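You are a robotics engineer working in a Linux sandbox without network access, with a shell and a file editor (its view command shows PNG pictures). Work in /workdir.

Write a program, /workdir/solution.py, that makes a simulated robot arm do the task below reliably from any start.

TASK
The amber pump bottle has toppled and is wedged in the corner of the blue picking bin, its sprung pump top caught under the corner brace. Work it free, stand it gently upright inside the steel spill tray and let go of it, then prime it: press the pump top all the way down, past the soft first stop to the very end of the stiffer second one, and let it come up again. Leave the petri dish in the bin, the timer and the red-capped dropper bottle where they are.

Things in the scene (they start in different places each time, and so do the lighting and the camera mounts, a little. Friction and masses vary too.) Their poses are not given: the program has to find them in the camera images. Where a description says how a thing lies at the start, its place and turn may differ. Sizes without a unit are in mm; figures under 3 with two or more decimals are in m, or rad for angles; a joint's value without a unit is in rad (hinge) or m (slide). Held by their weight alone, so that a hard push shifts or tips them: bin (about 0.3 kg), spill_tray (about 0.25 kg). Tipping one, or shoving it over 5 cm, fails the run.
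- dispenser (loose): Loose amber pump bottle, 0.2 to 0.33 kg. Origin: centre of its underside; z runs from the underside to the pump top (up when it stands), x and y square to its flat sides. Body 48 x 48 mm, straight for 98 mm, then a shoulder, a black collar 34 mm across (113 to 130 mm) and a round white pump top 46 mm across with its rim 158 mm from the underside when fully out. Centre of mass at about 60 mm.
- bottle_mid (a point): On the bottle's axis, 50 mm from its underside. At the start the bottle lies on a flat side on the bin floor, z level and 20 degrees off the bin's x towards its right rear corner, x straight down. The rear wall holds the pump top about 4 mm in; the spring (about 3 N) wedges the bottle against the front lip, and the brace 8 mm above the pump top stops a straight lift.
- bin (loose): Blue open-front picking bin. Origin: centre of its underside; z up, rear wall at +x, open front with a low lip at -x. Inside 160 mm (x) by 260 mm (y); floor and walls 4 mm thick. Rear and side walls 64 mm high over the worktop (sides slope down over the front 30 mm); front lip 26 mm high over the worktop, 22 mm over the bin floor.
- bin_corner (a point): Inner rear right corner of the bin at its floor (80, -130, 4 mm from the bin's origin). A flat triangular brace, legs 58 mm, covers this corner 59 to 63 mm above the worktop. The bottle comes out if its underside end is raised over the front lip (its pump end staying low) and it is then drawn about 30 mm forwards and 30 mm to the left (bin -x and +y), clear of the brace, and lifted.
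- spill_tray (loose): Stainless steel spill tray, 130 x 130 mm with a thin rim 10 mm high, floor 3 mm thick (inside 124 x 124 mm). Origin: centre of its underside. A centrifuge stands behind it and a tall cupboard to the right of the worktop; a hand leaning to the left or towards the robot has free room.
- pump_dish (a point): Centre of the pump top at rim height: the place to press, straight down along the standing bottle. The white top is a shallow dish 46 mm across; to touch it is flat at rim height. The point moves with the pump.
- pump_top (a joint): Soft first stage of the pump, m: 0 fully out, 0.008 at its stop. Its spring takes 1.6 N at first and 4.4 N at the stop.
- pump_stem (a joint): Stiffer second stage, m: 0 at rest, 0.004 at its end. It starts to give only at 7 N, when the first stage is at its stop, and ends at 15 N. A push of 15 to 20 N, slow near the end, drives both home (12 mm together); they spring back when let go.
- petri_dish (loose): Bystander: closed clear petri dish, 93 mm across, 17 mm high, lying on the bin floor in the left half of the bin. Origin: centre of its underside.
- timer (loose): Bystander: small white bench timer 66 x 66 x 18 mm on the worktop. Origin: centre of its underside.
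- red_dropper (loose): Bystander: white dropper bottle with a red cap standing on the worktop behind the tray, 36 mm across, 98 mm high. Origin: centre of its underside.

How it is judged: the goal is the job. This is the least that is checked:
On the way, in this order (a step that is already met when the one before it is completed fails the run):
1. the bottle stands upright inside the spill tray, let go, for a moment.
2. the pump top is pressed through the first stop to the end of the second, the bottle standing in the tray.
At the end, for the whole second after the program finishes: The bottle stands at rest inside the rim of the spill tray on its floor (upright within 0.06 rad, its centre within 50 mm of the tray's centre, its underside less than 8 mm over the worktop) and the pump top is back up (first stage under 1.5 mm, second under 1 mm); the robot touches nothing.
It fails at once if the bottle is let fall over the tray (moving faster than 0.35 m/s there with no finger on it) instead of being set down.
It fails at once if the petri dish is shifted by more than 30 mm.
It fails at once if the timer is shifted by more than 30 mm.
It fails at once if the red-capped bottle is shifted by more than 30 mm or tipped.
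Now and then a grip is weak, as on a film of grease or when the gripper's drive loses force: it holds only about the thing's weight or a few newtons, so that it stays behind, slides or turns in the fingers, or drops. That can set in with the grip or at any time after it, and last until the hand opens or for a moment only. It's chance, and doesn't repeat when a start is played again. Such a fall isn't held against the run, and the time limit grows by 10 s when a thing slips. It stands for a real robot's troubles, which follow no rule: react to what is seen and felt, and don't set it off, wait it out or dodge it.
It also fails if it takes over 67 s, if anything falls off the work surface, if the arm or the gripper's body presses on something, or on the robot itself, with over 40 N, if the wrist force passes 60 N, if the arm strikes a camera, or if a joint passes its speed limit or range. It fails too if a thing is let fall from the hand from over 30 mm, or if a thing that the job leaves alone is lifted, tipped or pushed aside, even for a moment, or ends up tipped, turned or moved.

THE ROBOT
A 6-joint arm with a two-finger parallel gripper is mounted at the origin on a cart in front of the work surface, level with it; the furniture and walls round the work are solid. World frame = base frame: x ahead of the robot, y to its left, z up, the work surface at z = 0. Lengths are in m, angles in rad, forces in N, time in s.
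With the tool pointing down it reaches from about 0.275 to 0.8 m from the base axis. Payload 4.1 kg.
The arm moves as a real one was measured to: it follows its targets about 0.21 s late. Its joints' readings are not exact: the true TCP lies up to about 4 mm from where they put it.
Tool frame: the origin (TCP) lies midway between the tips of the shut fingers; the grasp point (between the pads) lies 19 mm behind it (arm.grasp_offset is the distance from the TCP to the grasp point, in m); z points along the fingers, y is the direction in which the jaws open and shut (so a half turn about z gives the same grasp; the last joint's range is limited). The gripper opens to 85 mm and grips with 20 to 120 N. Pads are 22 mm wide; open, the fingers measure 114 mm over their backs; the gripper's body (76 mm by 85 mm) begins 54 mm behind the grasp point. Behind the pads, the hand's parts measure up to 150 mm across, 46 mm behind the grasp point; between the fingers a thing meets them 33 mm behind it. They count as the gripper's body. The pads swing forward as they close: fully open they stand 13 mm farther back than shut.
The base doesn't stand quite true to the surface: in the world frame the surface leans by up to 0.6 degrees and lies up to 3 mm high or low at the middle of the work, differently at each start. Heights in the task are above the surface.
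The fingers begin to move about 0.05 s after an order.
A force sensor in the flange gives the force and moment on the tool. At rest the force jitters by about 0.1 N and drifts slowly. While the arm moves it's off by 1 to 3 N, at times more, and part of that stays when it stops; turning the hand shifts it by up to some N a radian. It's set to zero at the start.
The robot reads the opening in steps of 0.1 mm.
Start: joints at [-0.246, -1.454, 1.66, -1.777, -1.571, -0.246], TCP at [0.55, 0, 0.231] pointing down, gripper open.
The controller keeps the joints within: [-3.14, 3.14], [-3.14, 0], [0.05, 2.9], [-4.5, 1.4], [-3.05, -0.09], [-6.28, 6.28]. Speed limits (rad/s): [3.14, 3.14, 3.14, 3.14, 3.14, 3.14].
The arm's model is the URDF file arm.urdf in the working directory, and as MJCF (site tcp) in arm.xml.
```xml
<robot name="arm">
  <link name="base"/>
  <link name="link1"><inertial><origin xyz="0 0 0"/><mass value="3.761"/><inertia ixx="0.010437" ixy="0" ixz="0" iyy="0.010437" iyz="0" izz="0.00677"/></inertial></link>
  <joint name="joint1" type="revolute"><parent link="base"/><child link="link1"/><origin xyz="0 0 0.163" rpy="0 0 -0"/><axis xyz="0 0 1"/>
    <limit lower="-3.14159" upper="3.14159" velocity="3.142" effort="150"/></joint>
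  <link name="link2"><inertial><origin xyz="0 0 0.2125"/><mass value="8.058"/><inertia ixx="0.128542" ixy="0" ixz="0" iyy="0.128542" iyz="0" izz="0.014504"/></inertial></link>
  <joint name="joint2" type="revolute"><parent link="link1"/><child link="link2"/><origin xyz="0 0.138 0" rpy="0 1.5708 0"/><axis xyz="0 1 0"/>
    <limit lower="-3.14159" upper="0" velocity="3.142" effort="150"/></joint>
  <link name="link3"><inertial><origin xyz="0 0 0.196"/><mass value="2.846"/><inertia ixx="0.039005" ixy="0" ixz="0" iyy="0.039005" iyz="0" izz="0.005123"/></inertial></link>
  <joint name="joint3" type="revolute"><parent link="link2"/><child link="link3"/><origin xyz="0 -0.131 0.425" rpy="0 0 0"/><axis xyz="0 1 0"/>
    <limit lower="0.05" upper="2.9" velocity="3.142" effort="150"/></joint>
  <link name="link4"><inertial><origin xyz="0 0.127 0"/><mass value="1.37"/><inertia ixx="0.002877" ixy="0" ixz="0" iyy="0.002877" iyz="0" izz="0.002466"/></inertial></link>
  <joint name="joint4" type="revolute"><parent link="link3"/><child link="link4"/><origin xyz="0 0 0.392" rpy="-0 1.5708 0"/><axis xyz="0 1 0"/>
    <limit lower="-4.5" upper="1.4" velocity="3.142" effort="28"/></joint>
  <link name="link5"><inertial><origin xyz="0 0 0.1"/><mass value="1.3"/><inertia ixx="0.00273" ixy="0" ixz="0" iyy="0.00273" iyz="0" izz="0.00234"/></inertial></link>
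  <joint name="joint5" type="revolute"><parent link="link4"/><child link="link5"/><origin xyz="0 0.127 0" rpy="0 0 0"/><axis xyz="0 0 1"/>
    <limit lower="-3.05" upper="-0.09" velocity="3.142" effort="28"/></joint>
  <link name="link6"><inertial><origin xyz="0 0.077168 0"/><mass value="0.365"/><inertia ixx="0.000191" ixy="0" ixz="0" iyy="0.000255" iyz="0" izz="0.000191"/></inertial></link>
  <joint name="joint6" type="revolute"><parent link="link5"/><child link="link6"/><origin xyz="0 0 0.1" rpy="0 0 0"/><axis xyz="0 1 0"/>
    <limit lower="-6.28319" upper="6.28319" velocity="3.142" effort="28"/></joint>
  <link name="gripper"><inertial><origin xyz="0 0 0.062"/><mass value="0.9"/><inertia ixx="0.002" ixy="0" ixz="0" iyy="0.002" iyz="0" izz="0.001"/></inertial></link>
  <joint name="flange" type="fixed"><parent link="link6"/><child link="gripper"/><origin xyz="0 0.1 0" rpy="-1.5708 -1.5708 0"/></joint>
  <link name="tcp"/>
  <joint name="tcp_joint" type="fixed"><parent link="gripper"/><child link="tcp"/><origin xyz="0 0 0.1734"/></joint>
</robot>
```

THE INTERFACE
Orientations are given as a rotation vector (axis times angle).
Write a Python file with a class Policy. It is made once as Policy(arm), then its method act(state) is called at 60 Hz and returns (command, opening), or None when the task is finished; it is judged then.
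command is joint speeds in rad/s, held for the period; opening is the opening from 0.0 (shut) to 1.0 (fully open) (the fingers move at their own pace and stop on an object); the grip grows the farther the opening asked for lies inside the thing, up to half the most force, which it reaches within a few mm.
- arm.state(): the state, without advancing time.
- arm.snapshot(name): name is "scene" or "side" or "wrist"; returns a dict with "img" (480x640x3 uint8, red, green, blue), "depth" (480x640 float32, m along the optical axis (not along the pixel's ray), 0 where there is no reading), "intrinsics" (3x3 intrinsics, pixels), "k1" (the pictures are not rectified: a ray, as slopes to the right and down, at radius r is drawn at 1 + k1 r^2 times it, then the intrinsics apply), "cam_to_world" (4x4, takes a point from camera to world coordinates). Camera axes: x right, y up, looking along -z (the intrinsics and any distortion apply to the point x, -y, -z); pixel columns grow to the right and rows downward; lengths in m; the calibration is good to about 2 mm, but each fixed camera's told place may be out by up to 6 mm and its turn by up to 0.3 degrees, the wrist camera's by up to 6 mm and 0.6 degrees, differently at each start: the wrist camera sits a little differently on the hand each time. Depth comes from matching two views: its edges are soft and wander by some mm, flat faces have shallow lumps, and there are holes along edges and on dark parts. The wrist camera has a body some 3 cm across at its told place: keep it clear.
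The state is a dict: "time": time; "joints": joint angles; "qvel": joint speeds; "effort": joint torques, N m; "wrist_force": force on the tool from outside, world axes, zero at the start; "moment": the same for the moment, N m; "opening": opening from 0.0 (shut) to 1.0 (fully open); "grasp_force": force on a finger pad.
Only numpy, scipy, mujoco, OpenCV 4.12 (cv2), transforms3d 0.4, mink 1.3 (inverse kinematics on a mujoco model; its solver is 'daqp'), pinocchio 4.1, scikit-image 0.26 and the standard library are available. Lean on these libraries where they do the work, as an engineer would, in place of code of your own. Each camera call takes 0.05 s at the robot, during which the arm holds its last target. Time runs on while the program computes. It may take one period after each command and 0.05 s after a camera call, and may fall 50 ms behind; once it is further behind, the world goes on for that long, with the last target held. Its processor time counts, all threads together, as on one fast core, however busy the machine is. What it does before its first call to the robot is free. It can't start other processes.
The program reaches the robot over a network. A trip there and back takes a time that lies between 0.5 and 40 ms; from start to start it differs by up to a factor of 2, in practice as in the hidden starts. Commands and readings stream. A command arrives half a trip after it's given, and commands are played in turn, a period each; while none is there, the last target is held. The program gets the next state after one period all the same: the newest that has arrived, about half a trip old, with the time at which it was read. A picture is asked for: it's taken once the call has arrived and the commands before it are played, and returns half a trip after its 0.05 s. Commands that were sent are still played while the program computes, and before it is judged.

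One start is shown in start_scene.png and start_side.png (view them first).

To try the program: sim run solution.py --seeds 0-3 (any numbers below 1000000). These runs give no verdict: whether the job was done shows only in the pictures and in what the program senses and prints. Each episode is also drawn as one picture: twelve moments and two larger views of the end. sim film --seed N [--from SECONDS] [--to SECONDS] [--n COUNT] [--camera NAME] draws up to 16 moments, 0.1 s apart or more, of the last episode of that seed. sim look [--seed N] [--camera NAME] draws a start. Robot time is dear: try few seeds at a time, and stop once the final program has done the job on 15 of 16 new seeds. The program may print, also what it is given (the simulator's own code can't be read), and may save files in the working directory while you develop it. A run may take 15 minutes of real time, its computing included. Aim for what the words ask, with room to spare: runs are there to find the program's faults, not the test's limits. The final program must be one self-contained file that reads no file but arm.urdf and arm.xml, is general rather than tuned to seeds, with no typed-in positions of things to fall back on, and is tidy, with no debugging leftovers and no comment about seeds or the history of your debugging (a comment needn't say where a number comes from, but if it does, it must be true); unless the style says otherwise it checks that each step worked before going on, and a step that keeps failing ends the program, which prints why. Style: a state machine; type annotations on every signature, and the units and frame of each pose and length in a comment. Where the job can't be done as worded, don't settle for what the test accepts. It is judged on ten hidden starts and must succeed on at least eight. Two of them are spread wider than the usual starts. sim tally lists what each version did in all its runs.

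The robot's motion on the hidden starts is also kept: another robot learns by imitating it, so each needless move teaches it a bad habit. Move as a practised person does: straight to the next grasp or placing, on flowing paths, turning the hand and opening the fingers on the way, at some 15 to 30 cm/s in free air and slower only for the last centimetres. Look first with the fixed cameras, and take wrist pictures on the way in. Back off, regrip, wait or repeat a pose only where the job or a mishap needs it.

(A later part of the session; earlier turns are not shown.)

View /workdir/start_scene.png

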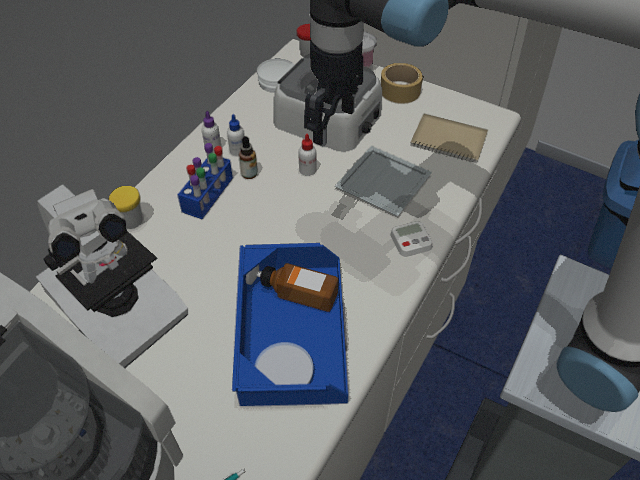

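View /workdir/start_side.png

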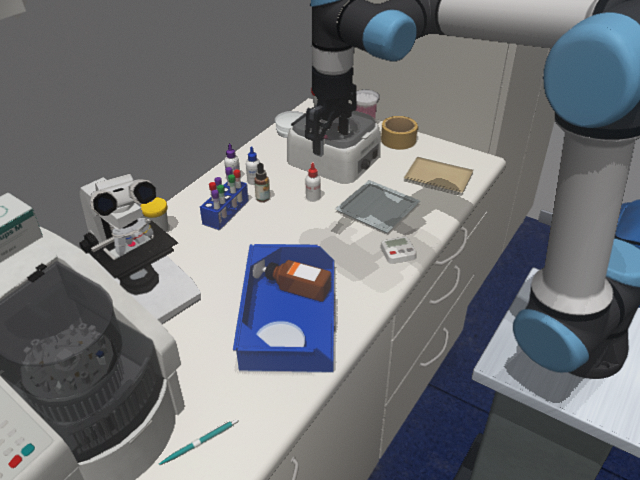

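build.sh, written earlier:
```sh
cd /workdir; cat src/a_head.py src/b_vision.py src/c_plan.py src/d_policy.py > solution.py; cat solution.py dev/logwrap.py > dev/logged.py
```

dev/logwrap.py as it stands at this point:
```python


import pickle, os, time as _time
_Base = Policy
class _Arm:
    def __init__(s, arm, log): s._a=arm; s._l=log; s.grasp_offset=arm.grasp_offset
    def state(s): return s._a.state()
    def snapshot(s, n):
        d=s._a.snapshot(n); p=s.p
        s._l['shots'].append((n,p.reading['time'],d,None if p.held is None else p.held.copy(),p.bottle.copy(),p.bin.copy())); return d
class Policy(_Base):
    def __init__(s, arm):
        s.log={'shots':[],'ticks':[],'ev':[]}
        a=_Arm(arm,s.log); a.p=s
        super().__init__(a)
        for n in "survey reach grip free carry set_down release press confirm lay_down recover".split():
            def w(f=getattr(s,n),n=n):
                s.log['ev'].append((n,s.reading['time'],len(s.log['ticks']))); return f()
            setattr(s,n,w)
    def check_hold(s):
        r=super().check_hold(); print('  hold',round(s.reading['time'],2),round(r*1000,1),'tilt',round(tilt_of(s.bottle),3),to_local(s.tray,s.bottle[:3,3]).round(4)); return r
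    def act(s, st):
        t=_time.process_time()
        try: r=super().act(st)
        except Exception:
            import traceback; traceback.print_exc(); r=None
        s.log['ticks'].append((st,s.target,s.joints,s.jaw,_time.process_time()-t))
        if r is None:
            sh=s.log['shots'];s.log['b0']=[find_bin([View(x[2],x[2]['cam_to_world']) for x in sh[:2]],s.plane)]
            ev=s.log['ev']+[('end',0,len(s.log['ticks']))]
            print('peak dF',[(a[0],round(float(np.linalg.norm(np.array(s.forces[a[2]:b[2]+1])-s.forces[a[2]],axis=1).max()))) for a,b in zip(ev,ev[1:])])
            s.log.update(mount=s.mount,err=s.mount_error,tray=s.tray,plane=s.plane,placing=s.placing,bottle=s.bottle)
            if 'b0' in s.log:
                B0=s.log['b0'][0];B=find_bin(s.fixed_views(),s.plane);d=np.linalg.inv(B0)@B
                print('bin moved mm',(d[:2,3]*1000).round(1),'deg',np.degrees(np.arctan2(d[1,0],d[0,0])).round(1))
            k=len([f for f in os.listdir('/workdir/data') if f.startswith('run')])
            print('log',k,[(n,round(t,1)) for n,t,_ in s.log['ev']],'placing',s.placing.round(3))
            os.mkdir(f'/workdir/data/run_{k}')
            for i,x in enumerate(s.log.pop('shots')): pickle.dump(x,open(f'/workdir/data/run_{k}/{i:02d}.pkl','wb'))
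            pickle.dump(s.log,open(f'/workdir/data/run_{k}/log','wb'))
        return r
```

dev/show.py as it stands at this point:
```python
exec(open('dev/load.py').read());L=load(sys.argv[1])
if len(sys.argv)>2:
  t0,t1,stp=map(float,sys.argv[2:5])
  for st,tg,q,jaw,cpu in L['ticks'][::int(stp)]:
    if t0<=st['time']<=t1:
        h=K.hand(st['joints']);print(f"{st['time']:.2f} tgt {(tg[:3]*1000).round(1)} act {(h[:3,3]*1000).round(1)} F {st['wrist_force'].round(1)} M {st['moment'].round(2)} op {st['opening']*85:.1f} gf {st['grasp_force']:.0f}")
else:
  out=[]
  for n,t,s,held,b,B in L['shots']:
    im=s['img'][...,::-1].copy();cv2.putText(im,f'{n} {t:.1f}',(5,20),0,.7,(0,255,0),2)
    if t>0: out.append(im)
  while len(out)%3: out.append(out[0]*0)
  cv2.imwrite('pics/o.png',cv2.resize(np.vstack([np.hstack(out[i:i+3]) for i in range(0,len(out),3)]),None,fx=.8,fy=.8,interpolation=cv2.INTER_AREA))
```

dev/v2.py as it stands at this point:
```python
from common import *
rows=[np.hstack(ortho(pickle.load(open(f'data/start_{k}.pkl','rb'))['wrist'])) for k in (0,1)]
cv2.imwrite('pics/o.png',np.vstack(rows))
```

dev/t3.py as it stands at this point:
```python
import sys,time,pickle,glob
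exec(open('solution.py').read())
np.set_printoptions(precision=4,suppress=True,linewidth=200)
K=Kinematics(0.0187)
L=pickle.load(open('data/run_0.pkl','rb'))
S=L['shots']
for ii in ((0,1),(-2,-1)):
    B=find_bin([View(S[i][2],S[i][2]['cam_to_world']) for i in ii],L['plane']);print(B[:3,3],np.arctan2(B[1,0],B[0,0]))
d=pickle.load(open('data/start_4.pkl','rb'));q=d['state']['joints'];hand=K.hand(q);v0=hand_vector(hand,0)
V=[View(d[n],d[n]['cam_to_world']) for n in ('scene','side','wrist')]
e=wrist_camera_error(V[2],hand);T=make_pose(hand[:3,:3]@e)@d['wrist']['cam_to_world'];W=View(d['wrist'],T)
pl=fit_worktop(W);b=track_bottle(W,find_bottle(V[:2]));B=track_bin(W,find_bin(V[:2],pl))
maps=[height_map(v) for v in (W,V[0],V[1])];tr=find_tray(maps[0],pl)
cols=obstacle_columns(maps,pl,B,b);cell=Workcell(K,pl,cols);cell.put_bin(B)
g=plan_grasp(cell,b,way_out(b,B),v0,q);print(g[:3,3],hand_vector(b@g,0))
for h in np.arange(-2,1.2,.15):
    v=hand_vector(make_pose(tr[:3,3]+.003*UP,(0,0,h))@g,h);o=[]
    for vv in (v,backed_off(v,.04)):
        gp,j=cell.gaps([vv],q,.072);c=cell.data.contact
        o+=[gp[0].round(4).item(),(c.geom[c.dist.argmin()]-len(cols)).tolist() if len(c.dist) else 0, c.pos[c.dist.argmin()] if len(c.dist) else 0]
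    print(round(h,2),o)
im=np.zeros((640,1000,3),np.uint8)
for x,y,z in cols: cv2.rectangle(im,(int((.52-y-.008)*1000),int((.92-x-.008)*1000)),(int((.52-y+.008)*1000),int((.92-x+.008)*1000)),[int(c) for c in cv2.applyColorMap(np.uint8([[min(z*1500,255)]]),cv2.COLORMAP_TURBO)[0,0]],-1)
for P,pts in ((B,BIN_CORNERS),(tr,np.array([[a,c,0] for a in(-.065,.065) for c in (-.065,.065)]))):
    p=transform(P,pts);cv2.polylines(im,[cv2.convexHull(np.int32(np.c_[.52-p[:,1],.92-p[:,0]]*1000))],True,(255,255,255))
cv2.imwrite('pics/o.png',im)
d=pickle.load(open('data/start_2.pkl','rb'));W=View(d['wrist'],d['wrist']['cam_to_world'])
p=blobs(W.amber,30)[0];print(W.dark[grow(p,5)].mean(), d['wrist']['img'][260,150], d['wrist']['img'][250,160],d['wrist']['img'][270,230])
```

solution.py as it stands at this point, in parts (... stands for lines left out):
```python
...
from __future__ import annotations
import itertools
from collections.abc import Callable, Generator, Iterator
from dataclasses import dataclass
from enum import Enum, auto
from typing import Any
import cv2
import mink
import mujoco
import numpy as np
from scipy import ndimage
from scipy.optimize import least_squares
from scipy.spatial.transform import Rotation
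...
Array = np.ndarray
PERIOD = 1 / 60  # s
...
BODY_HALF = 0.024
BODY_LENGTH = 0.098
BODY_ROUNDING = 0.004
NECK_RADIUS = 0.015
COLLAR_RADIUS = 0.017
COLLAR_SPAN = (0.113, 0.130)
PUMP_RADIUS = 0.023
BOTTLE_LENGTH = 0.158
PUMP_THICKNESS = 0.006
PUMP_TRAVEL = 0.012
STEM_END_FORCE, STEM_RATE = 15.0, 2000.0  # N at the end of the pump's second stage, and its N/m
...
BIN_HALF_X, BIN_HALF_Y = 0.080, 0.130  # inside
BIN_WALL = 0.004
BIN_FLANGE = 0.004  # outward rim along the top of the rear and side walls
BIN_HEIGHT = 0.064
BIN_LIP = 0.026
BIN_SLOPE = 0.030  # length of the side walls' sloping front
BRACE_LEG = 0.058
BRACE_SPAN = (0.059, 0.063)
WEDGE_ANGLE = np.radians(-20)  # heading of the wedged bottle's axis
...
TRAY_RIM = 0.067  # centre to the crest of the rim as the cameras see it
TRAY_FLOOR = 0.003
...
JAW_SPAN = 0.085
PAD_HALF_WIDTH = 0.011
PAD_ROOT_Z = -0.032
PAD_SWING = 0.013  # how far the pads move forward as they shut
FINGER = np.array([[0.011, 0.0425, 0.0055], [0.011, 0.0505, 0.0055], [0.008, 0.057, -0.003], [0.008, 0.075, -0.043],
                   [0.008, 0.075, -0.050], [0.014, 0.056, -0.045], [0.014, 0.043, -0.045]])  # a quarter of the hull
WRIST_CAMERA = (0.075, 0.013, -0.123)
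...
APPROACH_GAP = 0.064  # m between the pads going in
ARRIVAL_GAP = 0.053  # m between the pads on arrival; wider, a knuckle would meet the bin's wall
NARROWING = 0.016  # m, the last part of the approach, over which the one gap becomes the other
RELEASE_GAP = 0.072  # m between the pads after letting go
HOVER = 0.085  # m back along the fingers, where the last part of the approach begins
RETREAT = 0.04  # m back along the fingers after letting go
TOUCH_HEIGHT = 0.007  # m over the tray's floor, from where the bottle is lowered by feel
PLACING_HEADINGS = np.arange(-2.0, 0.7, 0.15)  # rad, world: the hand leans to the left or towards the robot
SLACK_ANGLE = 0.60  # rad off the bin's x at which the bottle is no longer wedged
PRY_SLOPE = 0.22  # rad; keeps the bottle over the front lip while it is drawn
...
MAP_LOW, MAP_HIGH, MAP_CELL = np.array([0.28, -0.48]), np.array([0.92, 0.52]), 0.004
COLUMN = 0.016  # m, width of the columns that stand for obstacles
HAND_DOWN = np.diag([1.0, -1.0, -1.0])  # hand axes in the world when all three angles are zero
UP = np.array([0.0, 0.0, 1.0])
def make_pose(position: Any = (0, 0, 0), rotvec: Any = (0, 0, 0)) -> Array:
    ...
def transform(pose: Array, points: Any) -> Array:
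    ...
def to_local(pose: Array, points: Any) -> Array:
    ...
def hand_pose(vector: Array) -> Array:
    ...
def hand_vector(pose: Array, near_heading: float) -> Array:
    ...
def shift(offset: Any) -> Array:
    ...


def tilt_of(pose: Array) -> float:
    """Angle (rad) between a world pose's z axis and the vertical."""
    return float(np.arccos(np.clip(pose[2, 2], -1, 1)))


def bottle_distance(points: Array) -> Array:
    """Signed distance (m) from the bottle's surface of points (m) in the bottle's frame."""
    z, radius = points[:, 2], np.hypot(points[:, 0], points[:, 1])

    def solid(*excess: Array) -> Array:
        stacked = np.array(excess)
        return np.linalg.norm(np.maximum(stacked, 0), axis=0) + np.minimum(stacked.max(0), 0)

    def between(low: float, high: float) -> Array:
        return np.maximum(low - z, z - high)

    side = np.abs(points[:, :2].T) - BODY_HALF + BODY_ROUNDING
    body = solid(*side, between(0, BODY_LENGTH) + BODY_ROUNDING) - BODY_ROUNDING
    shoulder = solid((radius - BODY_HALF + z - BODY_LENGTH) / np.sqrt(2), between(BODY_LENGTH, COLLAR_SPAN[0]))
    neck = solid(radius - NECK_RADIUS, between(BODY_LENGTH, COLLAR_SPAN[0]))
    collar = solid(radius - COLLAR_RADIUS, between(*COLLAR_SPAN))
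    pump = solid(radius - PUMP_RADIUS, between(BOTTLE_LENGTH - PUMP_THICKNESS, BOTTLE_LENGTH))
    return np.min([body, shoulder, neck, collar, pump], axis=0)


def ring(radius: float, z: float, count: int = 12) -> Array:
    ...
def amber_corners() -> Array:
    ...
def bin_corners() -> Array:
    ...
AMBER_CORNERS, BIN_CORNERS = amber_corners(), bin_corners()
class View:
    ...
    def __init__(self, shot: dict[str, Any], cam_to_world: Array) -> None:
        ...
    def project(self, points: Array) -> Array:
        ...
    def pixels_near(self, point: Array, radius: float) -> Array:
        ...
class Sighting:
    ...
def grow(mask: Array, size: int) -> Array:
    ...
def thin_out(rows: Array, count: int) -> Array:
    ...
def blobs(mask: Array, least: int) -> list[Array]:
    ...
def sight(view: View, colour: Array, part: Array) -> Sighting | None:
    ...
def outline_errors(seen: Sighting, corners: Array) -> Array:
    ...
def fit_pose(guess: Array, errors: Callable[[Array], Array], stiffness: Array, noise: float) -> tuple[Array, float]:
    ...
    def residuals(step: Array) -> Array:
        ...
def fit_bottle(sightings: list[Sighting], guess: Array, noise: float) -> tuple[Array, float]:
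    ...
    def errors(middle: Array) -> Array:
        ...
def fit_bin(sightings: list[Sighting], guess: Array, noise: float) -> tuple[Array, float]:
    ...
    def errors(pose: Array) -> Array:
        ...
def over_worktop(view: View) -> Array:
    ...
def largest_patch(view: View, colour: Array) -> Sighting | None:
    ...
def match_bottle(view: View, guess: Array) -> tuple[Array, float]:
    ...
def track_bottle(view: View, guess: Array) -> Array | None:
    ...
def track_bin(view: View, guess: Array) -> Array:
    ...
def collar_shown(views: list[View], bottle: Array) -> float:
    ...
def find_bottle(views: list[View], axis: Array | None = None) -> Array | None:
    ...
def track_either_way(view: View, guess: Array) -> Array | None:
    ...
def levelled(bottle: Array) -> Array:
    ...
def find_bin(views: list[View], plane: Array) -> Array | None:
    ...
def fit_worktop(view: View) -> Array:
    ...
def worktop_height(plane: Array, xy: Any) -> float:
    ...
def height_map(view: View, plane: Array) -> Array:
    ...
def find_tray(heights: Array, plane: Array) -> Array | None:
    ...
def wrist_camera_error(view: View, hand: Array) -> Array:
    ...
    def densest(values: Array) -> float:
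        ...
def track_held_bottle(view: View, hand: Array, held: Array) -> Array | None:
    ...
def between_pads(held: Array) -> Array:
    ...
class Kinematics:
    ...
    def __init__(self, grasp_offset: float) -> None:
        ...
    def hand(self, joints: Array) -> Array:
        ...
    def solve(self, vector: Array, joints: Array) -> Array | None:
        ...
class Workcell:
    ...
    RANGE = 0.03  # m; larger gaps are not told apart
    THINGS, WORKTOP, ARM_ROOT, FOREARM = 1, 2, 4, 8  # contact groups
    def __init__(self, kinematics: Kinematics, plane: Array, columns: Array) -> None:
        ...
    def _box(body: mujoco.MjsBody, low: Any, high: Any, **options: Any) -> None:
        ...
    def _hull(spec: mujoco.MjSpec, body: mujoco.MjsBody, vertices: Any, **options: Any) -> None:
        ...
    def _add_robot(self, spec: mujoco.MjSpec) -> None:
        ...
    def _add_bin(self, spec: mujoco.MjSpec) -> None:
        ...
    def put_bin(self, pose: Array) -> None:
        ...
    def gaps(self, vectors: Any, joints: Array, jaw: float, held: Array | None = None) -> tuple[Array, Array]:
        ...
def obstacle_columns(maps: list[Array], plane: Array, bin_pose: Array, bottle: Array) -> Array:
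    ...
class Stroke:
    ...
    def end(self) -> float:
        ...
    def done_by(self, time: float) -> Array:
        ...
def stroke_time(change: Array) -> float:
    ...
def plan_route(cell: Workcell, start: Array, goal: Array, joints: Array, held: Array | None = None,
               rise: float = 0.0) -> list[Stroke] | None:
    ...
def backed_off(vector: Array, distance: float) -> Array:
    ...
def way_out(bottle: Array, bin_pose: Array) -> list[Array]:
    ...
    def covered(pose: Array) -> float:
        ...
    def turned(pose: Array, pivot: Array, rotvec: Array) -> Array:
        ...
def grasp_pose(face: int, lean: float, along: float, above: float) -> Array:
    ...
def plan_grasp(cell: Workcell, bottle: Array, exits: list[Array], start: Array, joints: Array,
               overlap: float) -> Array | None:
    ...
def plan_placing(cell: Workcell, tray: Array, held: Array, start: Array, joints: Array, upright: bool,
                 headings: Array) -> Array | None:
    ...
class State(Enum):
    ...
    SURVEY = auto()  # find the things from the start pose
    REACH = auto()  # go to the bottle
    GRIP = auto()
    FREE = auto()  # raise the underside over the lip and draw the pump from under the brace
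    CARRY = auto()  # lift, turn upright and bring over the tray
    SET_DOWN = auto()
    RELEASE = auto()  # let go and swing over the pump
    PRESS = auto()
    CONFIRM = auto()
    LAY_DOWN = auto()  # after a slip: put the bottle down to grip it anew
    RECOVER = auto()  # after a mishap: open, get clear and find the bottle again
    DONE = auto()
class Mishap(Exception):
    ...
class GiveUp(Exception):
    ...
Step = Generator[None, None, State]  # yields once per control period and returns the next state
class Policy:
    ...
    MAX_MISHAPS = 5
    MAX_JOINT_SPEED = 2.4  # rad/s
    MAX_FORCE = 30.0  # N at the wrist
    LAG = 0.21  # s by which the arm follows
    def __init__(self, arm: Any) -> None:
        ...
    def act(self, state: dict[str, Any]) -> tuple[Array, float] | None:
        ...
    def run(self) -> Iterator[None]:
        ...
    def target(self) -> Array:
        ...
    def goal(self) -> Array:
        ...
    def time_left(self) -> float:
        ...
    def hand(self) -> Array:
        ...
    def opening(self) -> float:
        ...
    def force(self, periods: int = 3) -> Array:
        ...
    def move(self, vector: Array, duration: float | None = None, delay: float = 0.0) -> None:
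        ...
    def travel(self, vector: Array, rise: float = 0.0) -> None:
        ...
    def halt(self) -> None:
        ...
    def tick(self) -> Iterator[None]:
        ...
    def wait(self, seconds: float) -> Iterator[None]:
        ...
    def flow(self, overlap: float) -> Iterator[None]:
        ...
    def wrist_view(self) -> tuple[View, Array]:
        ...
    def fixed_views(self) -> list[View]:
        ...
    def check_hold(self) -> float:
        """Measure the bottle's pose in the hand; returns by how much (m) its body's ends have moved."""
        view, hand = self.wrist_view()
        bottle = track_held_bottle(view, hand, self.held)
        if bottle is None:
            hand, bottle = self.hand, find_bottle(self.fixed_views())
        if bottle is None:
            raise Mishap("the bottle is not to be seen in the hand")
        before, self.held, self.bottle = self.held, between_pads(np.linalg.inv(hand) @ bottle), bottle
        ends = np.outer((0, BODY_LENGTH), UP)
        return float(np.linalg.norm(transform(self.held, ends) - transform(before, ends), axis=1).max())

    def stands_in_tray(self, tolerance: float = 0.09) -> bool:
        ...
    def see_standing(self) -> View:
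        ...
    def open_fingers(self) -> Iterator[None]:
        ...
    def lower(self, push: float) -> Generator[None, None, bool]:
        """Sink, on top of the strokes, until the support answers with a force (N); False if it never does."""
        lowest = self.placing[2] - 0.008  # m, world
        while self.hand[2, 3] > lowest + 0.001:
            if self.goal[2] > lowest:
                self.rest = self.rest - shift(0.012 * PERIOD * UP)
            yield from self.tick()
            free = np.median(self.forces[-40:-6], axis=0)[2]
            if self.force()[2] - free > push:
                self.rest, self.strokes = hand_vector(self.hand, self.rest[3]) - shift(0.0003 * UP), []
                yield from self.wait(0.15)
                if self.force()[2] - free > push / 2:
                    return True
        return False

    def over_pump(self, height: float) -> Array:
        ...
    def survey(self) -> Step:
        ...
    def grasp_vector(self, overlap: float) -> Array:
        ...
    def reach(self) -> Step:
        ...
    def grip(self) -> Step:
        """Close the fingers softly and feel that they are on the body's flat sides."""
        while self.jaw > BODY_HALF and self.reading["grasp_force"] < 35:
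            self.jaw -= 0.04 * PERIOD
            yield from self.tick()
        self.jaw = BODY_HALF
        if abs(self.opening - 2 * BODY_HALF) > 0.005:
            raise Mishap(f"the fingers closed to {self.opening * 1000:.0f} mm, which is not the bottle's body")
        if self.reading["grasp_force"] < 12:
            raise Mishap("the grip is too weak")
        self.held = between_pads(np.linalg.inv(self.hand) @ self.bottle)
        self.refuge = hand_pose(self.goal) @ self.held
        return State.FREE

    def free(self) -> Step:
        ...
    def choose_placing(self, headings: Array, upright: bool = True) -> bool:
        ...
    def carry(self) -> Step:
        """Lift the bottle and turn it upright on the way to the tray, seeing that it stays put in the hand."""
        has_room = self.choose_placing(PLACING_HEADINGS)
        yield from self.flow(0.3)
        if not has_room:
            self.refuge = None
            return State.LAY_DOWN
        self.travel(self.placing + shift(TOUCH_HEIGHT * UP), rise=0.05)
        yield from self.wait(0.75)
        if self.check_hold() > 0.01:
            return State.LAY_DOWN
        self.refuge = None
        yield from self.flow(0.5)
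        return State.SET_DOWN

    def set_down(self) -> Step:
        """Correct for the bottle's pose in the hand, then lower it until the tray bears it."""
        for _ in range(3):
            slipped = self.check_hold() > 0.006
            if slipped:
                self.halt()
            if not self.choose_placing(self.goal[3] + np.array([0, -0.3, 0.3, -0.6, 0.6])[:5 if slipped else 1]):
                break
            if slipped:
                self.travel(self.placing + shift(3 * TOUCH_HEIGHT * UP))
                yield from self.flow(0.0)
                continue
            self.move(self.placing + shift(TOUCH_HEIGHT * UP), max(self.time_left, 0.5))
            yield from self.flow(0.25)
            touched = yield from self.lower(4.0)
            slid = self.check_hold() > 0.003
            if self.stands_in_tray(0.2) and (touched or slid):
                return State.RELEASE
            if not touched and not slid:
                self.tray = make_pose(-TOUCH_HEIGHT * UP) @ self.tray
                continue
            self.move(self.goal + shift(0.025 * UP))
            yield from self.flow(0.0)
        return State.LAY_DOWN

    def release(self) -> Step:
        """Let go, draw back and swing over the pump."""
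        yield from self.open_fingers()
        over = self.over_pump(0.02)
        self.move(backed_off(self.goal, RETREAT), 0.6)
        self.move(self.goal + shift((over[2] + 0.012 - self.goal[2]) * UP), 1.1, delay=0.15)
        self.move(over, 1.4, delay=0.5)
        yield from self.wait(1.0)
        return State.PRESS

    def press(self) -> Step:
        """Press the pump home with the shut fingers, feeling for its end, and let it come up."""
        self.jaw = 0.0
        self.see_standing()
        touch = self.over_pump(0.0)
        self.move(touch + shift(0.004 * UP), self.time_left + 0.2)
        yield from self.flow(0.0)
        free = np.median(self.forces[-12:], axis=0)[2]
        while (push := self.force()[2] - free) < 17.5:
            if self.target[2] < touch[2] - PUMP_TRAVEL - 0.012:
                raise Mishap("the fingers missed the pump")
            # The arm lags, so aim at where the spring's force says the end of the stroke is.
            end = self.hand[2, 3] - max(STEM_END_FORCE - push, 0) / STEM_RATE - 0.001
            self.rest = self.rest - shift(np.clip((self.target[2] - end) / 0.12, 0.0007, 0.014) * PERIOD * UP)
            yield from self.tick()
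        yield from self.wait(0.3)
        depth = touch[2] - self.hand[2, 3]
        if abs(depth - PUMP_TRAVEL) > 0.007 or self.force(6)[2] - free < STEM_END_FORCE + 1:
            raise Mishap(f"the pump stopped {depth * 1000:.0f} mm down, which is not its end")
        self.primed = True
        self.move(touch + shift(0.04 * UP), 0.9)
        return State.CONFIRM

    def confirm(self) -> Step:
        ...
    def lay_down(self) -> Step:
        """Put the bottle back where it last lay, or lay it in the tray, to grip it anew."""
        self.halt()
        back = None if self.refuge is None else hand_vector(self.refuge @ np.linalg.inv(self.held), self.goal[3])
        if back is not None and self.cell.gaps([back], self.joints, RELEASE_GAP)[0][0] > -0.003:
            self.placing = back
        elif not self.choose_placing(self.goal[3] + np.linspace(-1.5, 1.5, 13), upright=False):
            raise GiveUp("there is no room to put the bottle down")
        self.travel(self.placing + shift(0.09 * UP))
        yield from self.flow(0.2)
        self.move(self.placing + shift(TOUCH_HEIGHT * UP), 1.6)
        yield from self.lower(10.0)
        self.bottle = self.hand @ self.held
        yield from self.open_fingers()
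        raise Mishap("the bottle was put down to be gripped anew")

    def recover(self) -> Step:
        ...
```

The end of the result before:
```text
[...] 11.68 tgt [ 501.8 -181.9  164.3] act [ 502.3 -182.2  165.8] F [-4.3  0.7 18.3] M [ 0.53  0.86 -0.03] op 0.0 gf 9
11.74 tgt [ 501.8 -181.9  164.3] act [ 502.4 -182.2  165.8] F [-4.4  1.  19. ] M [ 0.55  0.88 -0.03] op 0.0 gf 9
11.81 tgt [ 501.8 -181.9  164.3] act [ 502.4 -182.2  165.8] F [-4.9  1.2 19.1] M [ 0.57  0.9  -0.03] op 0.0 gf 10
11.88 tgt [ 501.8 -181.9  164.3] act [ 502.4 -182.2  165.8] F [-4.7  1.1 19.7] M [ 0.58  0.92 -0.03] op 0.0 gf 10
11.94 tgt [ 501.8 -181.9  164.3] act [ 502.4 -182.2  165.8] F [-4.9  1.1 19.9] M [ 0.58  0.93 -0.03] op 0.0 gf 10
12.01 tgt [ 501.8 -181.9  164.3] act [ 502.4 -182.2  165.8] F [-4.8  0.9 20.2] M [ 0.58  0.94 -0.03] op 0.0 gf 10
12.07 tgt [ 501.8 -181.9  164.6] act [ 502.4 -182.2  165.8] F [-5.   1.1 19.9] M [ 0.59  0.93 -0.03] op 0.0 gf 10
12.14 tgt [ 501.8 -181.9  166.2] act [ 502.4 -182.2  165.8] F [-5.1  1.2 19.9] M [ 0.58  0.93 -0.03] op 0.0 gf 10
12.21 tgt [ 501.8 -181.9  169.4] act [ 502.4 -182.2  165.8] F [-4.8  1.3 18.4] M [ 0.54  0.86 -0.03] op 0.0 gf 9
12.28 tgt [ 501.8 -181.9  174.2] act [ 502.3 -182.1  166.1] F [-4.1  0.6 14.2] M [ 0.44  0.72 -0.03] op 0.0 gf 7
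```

```bash
cd /workdir; python - <<'E'
exec(open('dev/ed.py').read())
cut(D,"        yield from self.wait(0.75)","    def set_down",'''        lifted_at, looked_at = self.clock + 0.75, self.clock
        while self.time_left > 0.5:
            yield from self.tick()
            feels_weak = self.reading["grasp_force"] < self.FIRM_GRIP and self.clock > looked_at + 0.3
            if feels_weak or looked_at < lifted_at <= self.clock:
                looked_at = self.clock
                self.check_hold()
                if moved_by(gripped, self.held) > 0.01:
                    return State.LAY_DOWN
        return State.SET_DOWN

''')
sub(D,"        has_room = self","        gripped = self.held\n        has_room = self")
sub(D,'''        ends = np.outer((0, BODY_LENGTH), UP)
        return float(np.linalg.norm(transform(self.held, ends) - transform(before, ends), axis=1).max())
''','''        return moved_by(before, self.held)
''')
sub(A,"def bottle_distance",'''def moved_by(before: Array, after: Array) -> float:
    """How far (m) the ends of the bottle's body move, at most, between two poses in one frame."""
    ends = np.outer((0, BODY_LENGTH), UP)
    return float(np.linalg.norm(transform(after, ends) - transform(before, ends), axis=1).max())


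def bottle_distance''')
sub(D,'self.reading["grasp_force"] < 35','self.reading["grasp_force"] < self.FIRM_GRIP')
sub(D,"    LAG =","    FIRM_GRIP = 35.0  # N on a pad\n    LAG =")
sub(D,"""        if back is not None and self.cell""","""        near = back is not None and np.linalg.norm(back[:2] - self.goal[:2]) < 0.1
        if near and self.cell""")
sub(D,"""            self.move(self.goal + shift(0.025 * UP))
            yield from self.flow(0.0)
""","""            self.move(self.goal + shift(0.025 * UP))
            yield from self.flow(0.0)
        self.refuge = None
""")
sub(D,"yield from self.wait(0.3)\n        depth","yield from self.wait(0.15)\n        depth")
sub(D,"shift(0.012 * PERIOD * UP)","shift(0.010 * PERIOD * UP)")
s=open('dev/logwrap.py').read()
s=s.replace("            if 'b0' in","""            gf=np.array([(t[0]['time'],t[0]['grasp_force'],t[0]['opening']*85,t[3]) for t in s.log['ticks']]);w=(gf[:,3]==BODY_HALF)&(gf[:,1]<40)
            if w.sum()>2: print('WEAK',gf[w,0].min().round(1),gf[w,0].max().round(1),np.median(gf[w,1]).round(1))
            if 'b0' in""")
open('dev/logwrap.py','w').write(s)
E
sh build.sh; sim run dev/logged.py --seeds 2-5
```

```text
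seed 2: ran (15.41 s, 0.13 s of it while the program computed)
  peaks (forces smoothed over 0.04 s; joint_speed as a share of its limit): {'wrist_N': 18.76, 'joint_speed': 0.68}
  printed:
      hold 3.87 1.5 tilt 1.743 [0.1827 0.1721 0.0545]
      hold 5.07 0.4 tilt 1.681 [0.1864 0.2006 0.1255]
      hold 6.32 0.7 tilt 0.133 [0.0157 0.0139 0.0934]
      hold 7.82 0.1 tilt 0.021 [-0.0013  0.      0.0021]
    done at 13.9 s
    peak dF [('survey', 0), ('reach', 5), ('grip', 13), ('free', 17), ('carry', 6), ('set_down', 10), ('release', 10), ('press', 17), ('confirm', 20)]
    bin moved mm [ 1.5 -2.4] deg 0.2
    log 6 [('survey', 0.0), ('reach', 0.0), ('grip', 2.6), ('free', 2.9), ('carry', 4.0), ('set_down', 6.3), ('release', 7.8), ('press', 9.0), ('confirm', 12.7)] placing [ 0.518 -0.15   0.048 -0.95  -0.96   0.   ]
seed 3: ran (15.28 s, 0.15 s of it while the program computed)
  peaks (forces smoothed over 0.04 s; joint_speed as a share of its limit): {'wrist_N': 19.08, 'joint_speed': 0.71}
  printed:
      hold 3.9 0.4 tilt 1.738 [0.2707 0.0132 0.0568]
      hold 5.09 0.2 tilt 1.774 [0.3008 0.0337 0.1326]
      hold 6.79 0.5 tilt 0.026 [ 0.0043 -0.0004  0.0998]
      hold 8.01 0.4 tilt 0.005 [-0.0001 -0.0004  0.0055]
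    done at 13.7 s
    peak dF [('survey', 0), ('reach', 3), ('grip', 12), ('free', 15), ('carry', 4), ('set_down', 14), ('release', 10), ('press', 19), ('confirm', 20)]
    bin moved mm [ 3.2 -1.8] deg 0.8
    log 5 [('survey', 0.0), ('reach', 0.0), ('grip', 2.6), ('free', 2.9), ('carry', 4.0), ('set_down', 6.8), ('release', 8.0), ('press', 9.2), ('confirm', 12.6)] placing [ 0.503 -0.174  0.042 -0.95  -0.96   0.   ]
seed 4: ran (14.8 s, 0.13 s of it while the program computed)
  peaks (forces smoothed over 0.04 s; joint_speed as a share of its limit): {'wrist_N': 19.12, 'joint_speed': 0.67}
  printed:
      hold 3.78 1.3 tilt 1.747 [0.1611 0.2989 0.0548]
      hold 4.97 0.3 tilt 1.685 [0.1613 0.3205 0.1257]
      hold 6.21 0.3 tilt 0.137 [0.0145 0.0243 0.0948]
      hold 7.53 0.6 tilt 0.025 [-0.0017  0.0001  0.0043]
    done at 13.3 s
    peak dF [('survey', 0), ('reach', 5), ('grip', 9), ('free', 13), ('carry', 6), ('set_down', 11), ('release', 10), ('press', 24), ('confirm', 20)]
    bin moved mm [ 2.1 -1.5] deg 0.5
    log 7 [('survey', 0.0), ('reach', 0.0), ('grip', 2.5), ('free', 2.8), ('carry', 3.9), ('set_down', 6.2), ('release', 7.5), ('press', 8.8), ('confirm', 12.2)] placing [ 0.514 -0.138  0.051 -0.95  -0.966 -0.   ]
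seed 5: ran (16.06 s, 0.13 s of it while the program computed)
  peaks (forces smoothed over 0.04 s; joint_speed as a share of its limit): {'wrist_N': 18.76, 'joint_speed': 0.75}
  printed:
      hold 3.95 1.3 tilt 1.743 [0.2387 0.2301 0.0586]
      hold 5.15 0.3 tilt 1.772 [0.255  0.2642 0.134 ]
      hold 6.85 0.2 tilt 0.026 [0.0039 0.0031 0.1005]
      hold 8.05 0.2 tilt 0.023 [-0.0014  0.      0.0051]
    done at 14.5 s
    peak dF [('survey', 0), ('reach', 7), ('grip', 7), ('free', 11), ('carry', 12), ('set_down', 12), ('release', 8), ('press', 22), ('confirm', 20)]
    bin moved mm [ 2.8 -2.5] deg 0.5
    log 8 [('survey', 0.0), ('reach', 0.0), ('grip', 2.7), ('free', 3.0), ('carry', 4.0), ('set_down', 6.8), ('release', 8.1), ('press', 9.3), ('confirm', 13.4)] placing [ 0.614 -0.069  0.044 -0.5   -0.962  0.   ]
seed 2 drawn, picture: /workdir/pics/film_17_2.png
seed 3 drawn, picture: /workdir/pics/film_17_3.png
seed 4 drawn, picture: /workdir/pics/film_17_4.png
seed 5 drawn, picture: /workdir/pics/film_17_5.png
4 run
```

```bash
cd /workdir; cat > dev/t7.py <<'E'
exec(open('dev/load.py').read())
ims=[]
for k in sys.argv[1:]:
    L=load(k);T=np.array([t[0]['time'] for t in L['ticks']]);H=[K.hand(t[0]['joints']) for t in L['ticks']]
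    P=np.array([transform(h,(0,0,.0187)) for h in H]);ok=np.r_[True,np.diff(T)>1e-4]
    v=np.linalg.norm(np.gradient(P[ok],T[ok],axis=0),axis=1);qv=np.array([abs(t[0]['qvel']).max() for t in L['ticks']])[ok]
    im=np.full((220,1600,3),255,np.uint8);sc=1600/max(16,T[-1])
    for y in (.1,.2,.3): cv2.line(im,(0,int(210-y*500)),(1600,int(210-y*500)),(210,210,210))
    cv2.polylines(im,[np.int32(np.c_[T[ok]*sc,210-v*500])],False,(200,0,0),2);cv2.polylines(im,[np.int32(np.c_[T[ok]*sc,210-qv*80])],False,(0,150,0),1)
    cv2.polylines(im,[np.int32(np.c_[T*sc,210-P[:,2]*800])],False,(0,0,200),1)
    for n,t,_ in L['ev']: cv2.putText(im,n,(int(t*sc),12),0,.45,(0,0,0));cv2.line(im,(int(t*sc),0),(int(t*sc),220),(180,180,180))
    ims.append(im)
    i0=[e[2] for e in L['ev'] if e[0]=='release']
    if not i0: continue
    o=[]
    for i in range(i0[-1]+20,min(i0[-1]+140,len(T)),8):
        c=1-L['ticks'][i][0]['opening'];F=FINGER+[0,-c*.0425,.013*(1-(1-c)**2.5)]
        F=np.vstack([F*[a,b,1] for a in(-1,1) for b in(-1,1)]);F=np.vstack([F,(F[:,None]+F[None]).reshape(-1,3)[np.abs((F[:,None]+F[None]).reshape(-1,3)[:,1])>2*(1-c)*.0425-1e-6]/2])
        o.append(round(1000*bottle_distance(to_local(L['bottle'],transform(H[i],F))).min()))
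    print(k,'finger-bottle',o,'cpu',np.sort([t[4] for t in L['ticks']])[-8:].round(3))
cv2.imwrite('pics/o.png',np.vstack(ims))
E
python dev/t7.py 5 6 7 8
```

View /workdir/pics/o.png

```text
5 finger-bottle [12, 12, 12, 13, 16, 29, 22, 27, 23, 19, 17, 14, 11, 8, 5] cpu [0.026 0.027 0.03  0.031 0.032 0.036 0.042 0.214]
6 finger-bottle [11, 11, 12, 13, 17, 30, 24, 28, 23, 19, 16, 14, 11, 8, 6] cpu [0.028 0.03  0.031 0.032 0.034 0.037 0.051 0.224]
7 finger-bottle [12, 12, 12, 13, 16, 30, 23, 27, 23, 19, 16, 13, 10, 7, 5] cpu [0.027 0.028 0.028 0.029 0.033 0.037 0.042 0.229]
8 finger-bottle [10, 10, 10, 11, 14, 26, 25, 29, 25, 20, 17, 15, 12, 8, 6] cpu [0.028 0.029 0.029 0.03  0.033 0.042 0.042 0.222]
```

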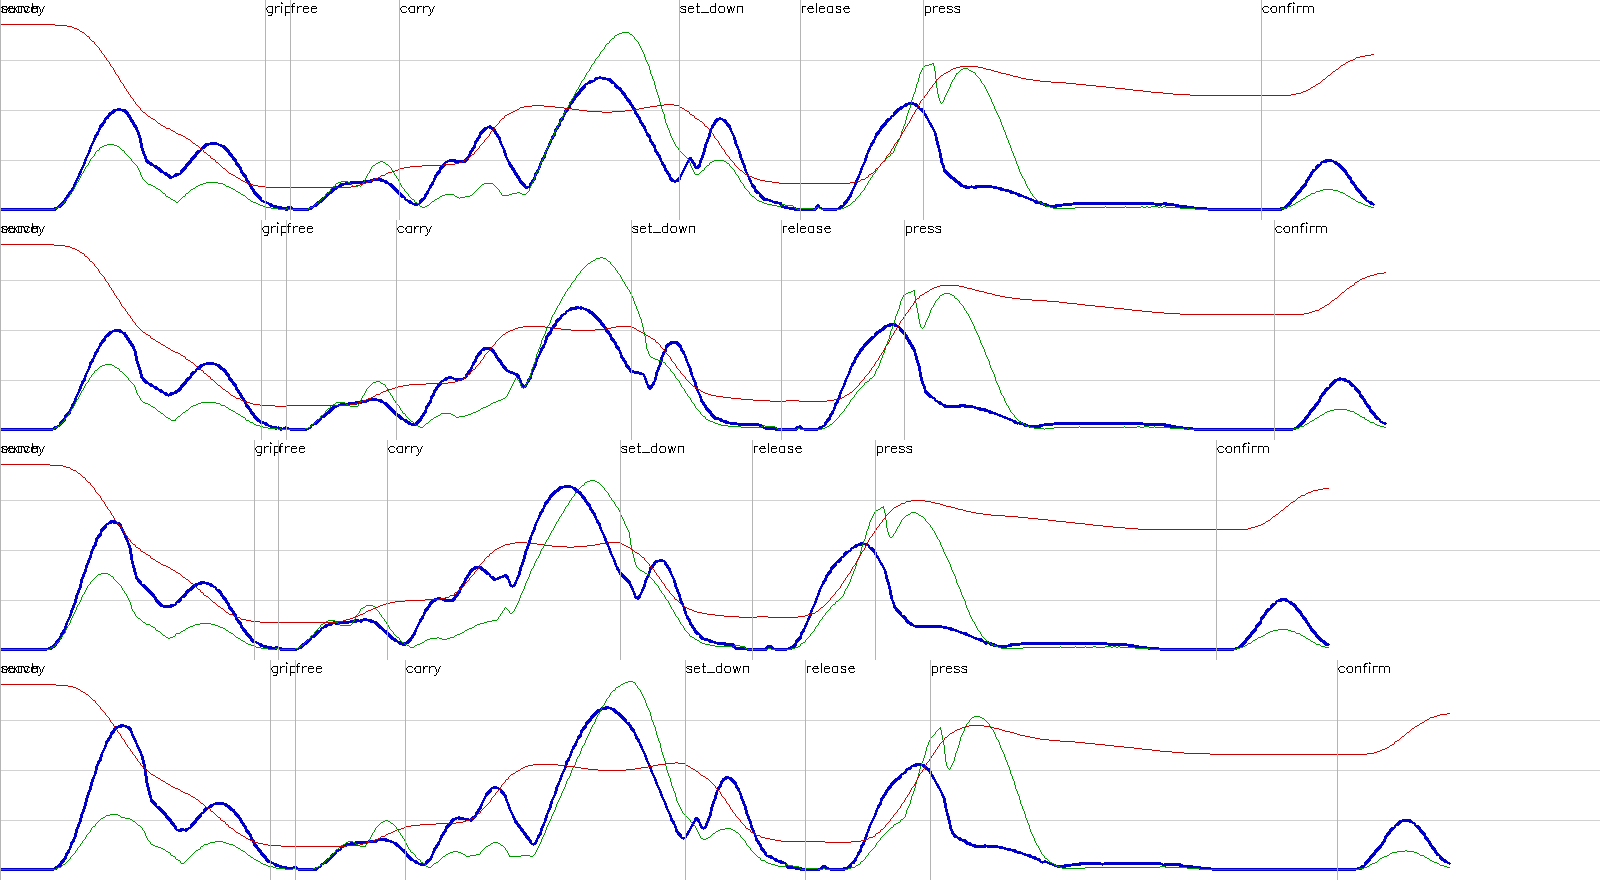

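```bash
cd /workdir; python - <<'E'
exec(open('dev/ed.py').read())
sub(C,"/ 1.15)","/ 1.02)")
sub(D,"0.0007, 0.014)","0.0009, 0.014)")
sub(D,"self.move(over, 1.4, delay=0.5)","self.move(over, 1.5, delay=0.45)")
E
sh build.sh; cat > dev/t8.py <<'E'
exec(open('dev/load.py').read())
d=pickle.load(open('data/start_4.pkl','rb'));q=d['state']['joints'];v0=hand_vector(K.hand(q),0)
V=[View(d[n],d[n]['cam_to_world']) for n in ('wrist','scene','side')];pl=fit_worktop(V[0]);B=find_bin(V[1:],pl);b=find_bottle(V[1:])
cols=obstacle_columns([height_map(v,fit_worktop(v)) for v in V],pl,B,b)
cols=cols[(cols[:,0]>.58)|(abs(cols[:,1])>.3)];pl=np.zeros(3)
rng=np.random.default_rng(int(sys.argv[1]))
def poly(P,a,c,m=0): return cv2.boxPoints(((P[0,3],P[1,3]),(2*a+m,2*c+m),np.degrees(np.arctan2(P[1,0],P[0,0]))))
def hit(p,r): return cv2.intersectConvexConvex(p*1000,r*1000)[0]>0
def blob(x,y,r,h): return [(x+a,y+c,h) for a in np.arange(-r,r+.001,.016) for c in np.arange(-r,r+.001,.016)]
n=0;fails=0;G=[]
while n<120:
    B=make_pose((rng.uniform(.46,.62),rng.uniform(0,.26),0),(0,0,rng.uniform(-.65,.65)))
    T=make_pose((rng.uniform(.41,.68),rng.uniform(-.23,-.03),0),(0,0,rng.uniform(0,1.57)))
    Dp=make_pose((rng.uniform(.5,.76),rng.uniform(-.22,-.04),0));Ti=make_pose((rng.uniform(.38,.46),rng.uniform(-.12,.06),0))
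    ps=[poly(B,.088,.138,.01),poly(T,.07,.07,.01),poly(Dp,.03,.03),poly(Ti,.035,.035),poly(make_pose((.72,-.26,0)),.12,.09)]
    if any(hit(a,c) for a,c in itertools.combinations(ps,2)) or ps[0][:,0].min()<.33:continue
    n+=1
    c=np.vstack([cols,blob(Dp[0,3],Dp[1,3],.016,.105),blob(Ti[0,3],Ti[1,3],.032,.02),blob(*transform(B,(0,.07,0))[:2],.032,.022)])
    cell=Workcell(K,pl,c);cell.put_bin(B)
    b=B@make_pose((-.0718,-.053,.028),WEDGE_ANGLE*UP)@make_pose(rotvec=(0,np.pi/2,0))
    ex=way_out(b,B);g=plan_grasp(cell,b,ex,v0,q,.004);tag=f'{B[:2,3].round(2)} {np.arctan2(B[1,0],B[0,0]):.2f} T{T[:2,3].round(2)} D{Dp[:2,3].round(2)}'
    if g is None: print('nograsp',tag);continue
    vs=[hand_vector(p@g,0) for p in [b,*ex]];gp,q1=cell.gaps(vs,q,.053);held=np.linalg.inv(g)
    if plan_route(cell,v0,backed_off(vs[0],HOVER),q) is None: print('noreach',tag)
    pv=plan_placing(cell,T,held,vs[-1],q1,True,PLACING_HEADINGS)
    if pv is None: print('noplace',tag,round(vs[0][4],2),plan_placing(cell,T,held,vs[-1],q1,False,vs[-1][3]+np.linspace(-1.5,1.5,13)) is not None);continue
    r=plan_route(cell,vs[-1],pv+shift(.007*UP),q1,held,.05)
    if r is None: print('noroute',tag);continue
    ts=np.arange(0,max(s.end for s in r),.05);j=q1;mx=0;mg=1
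    for t in ts:
        gg,j2=cell.gaps([vs[-1]+sum(s.done_by(t) for s in r)],j,.048,held);mx=max(mx,abs(j2-j).max()/.05);j=j2;mg=min(mg,gg[0])
    gap=cell.gaps([pv,backed_off(pv,.04)],j,.072)[0].min()
    G.append((vs[0][4],gp[0],gap,mg,mx,pv[3],j[4],r[0].change[2]))
    if gap<.008 or mg<.002 or mx>2.4: print('tight',tag,np.round(G[-1],3))
print(np.percentile(G,[0,10,50,90,100],axis=0))
E
OMP_NUM_THREADS=1 python dev/t8.py 0
```

```text
tight [0.62 0.15] 0.26 T[ 0.49 -0.04] D[ 0.63 -0.09] [ 0.61   0.002  0.026  0.011  2.403 -0.35  -1.549  0.05 ]
[[ 0.44    0.0016  0.0101  0.0107  1.2776 -1.4    -2.5174  0.05  ]
 [ 0.61    0.0016  0.0217  0.0107  1.6774 -1.1    -2.3246  0.05  ]
 [ 0.61    0.0016  0.03    0.0107  2.1332 -0.65   -1.7137  0.075 ]
 [ 0.61    0.0016  0.03    0.0107  2.3187  0.1    -0.6347  0.075 ]
 [ 0.61    0.0044  0.03    0.0107  2.4029  0.4    -0.4633  0.13  ]]
```

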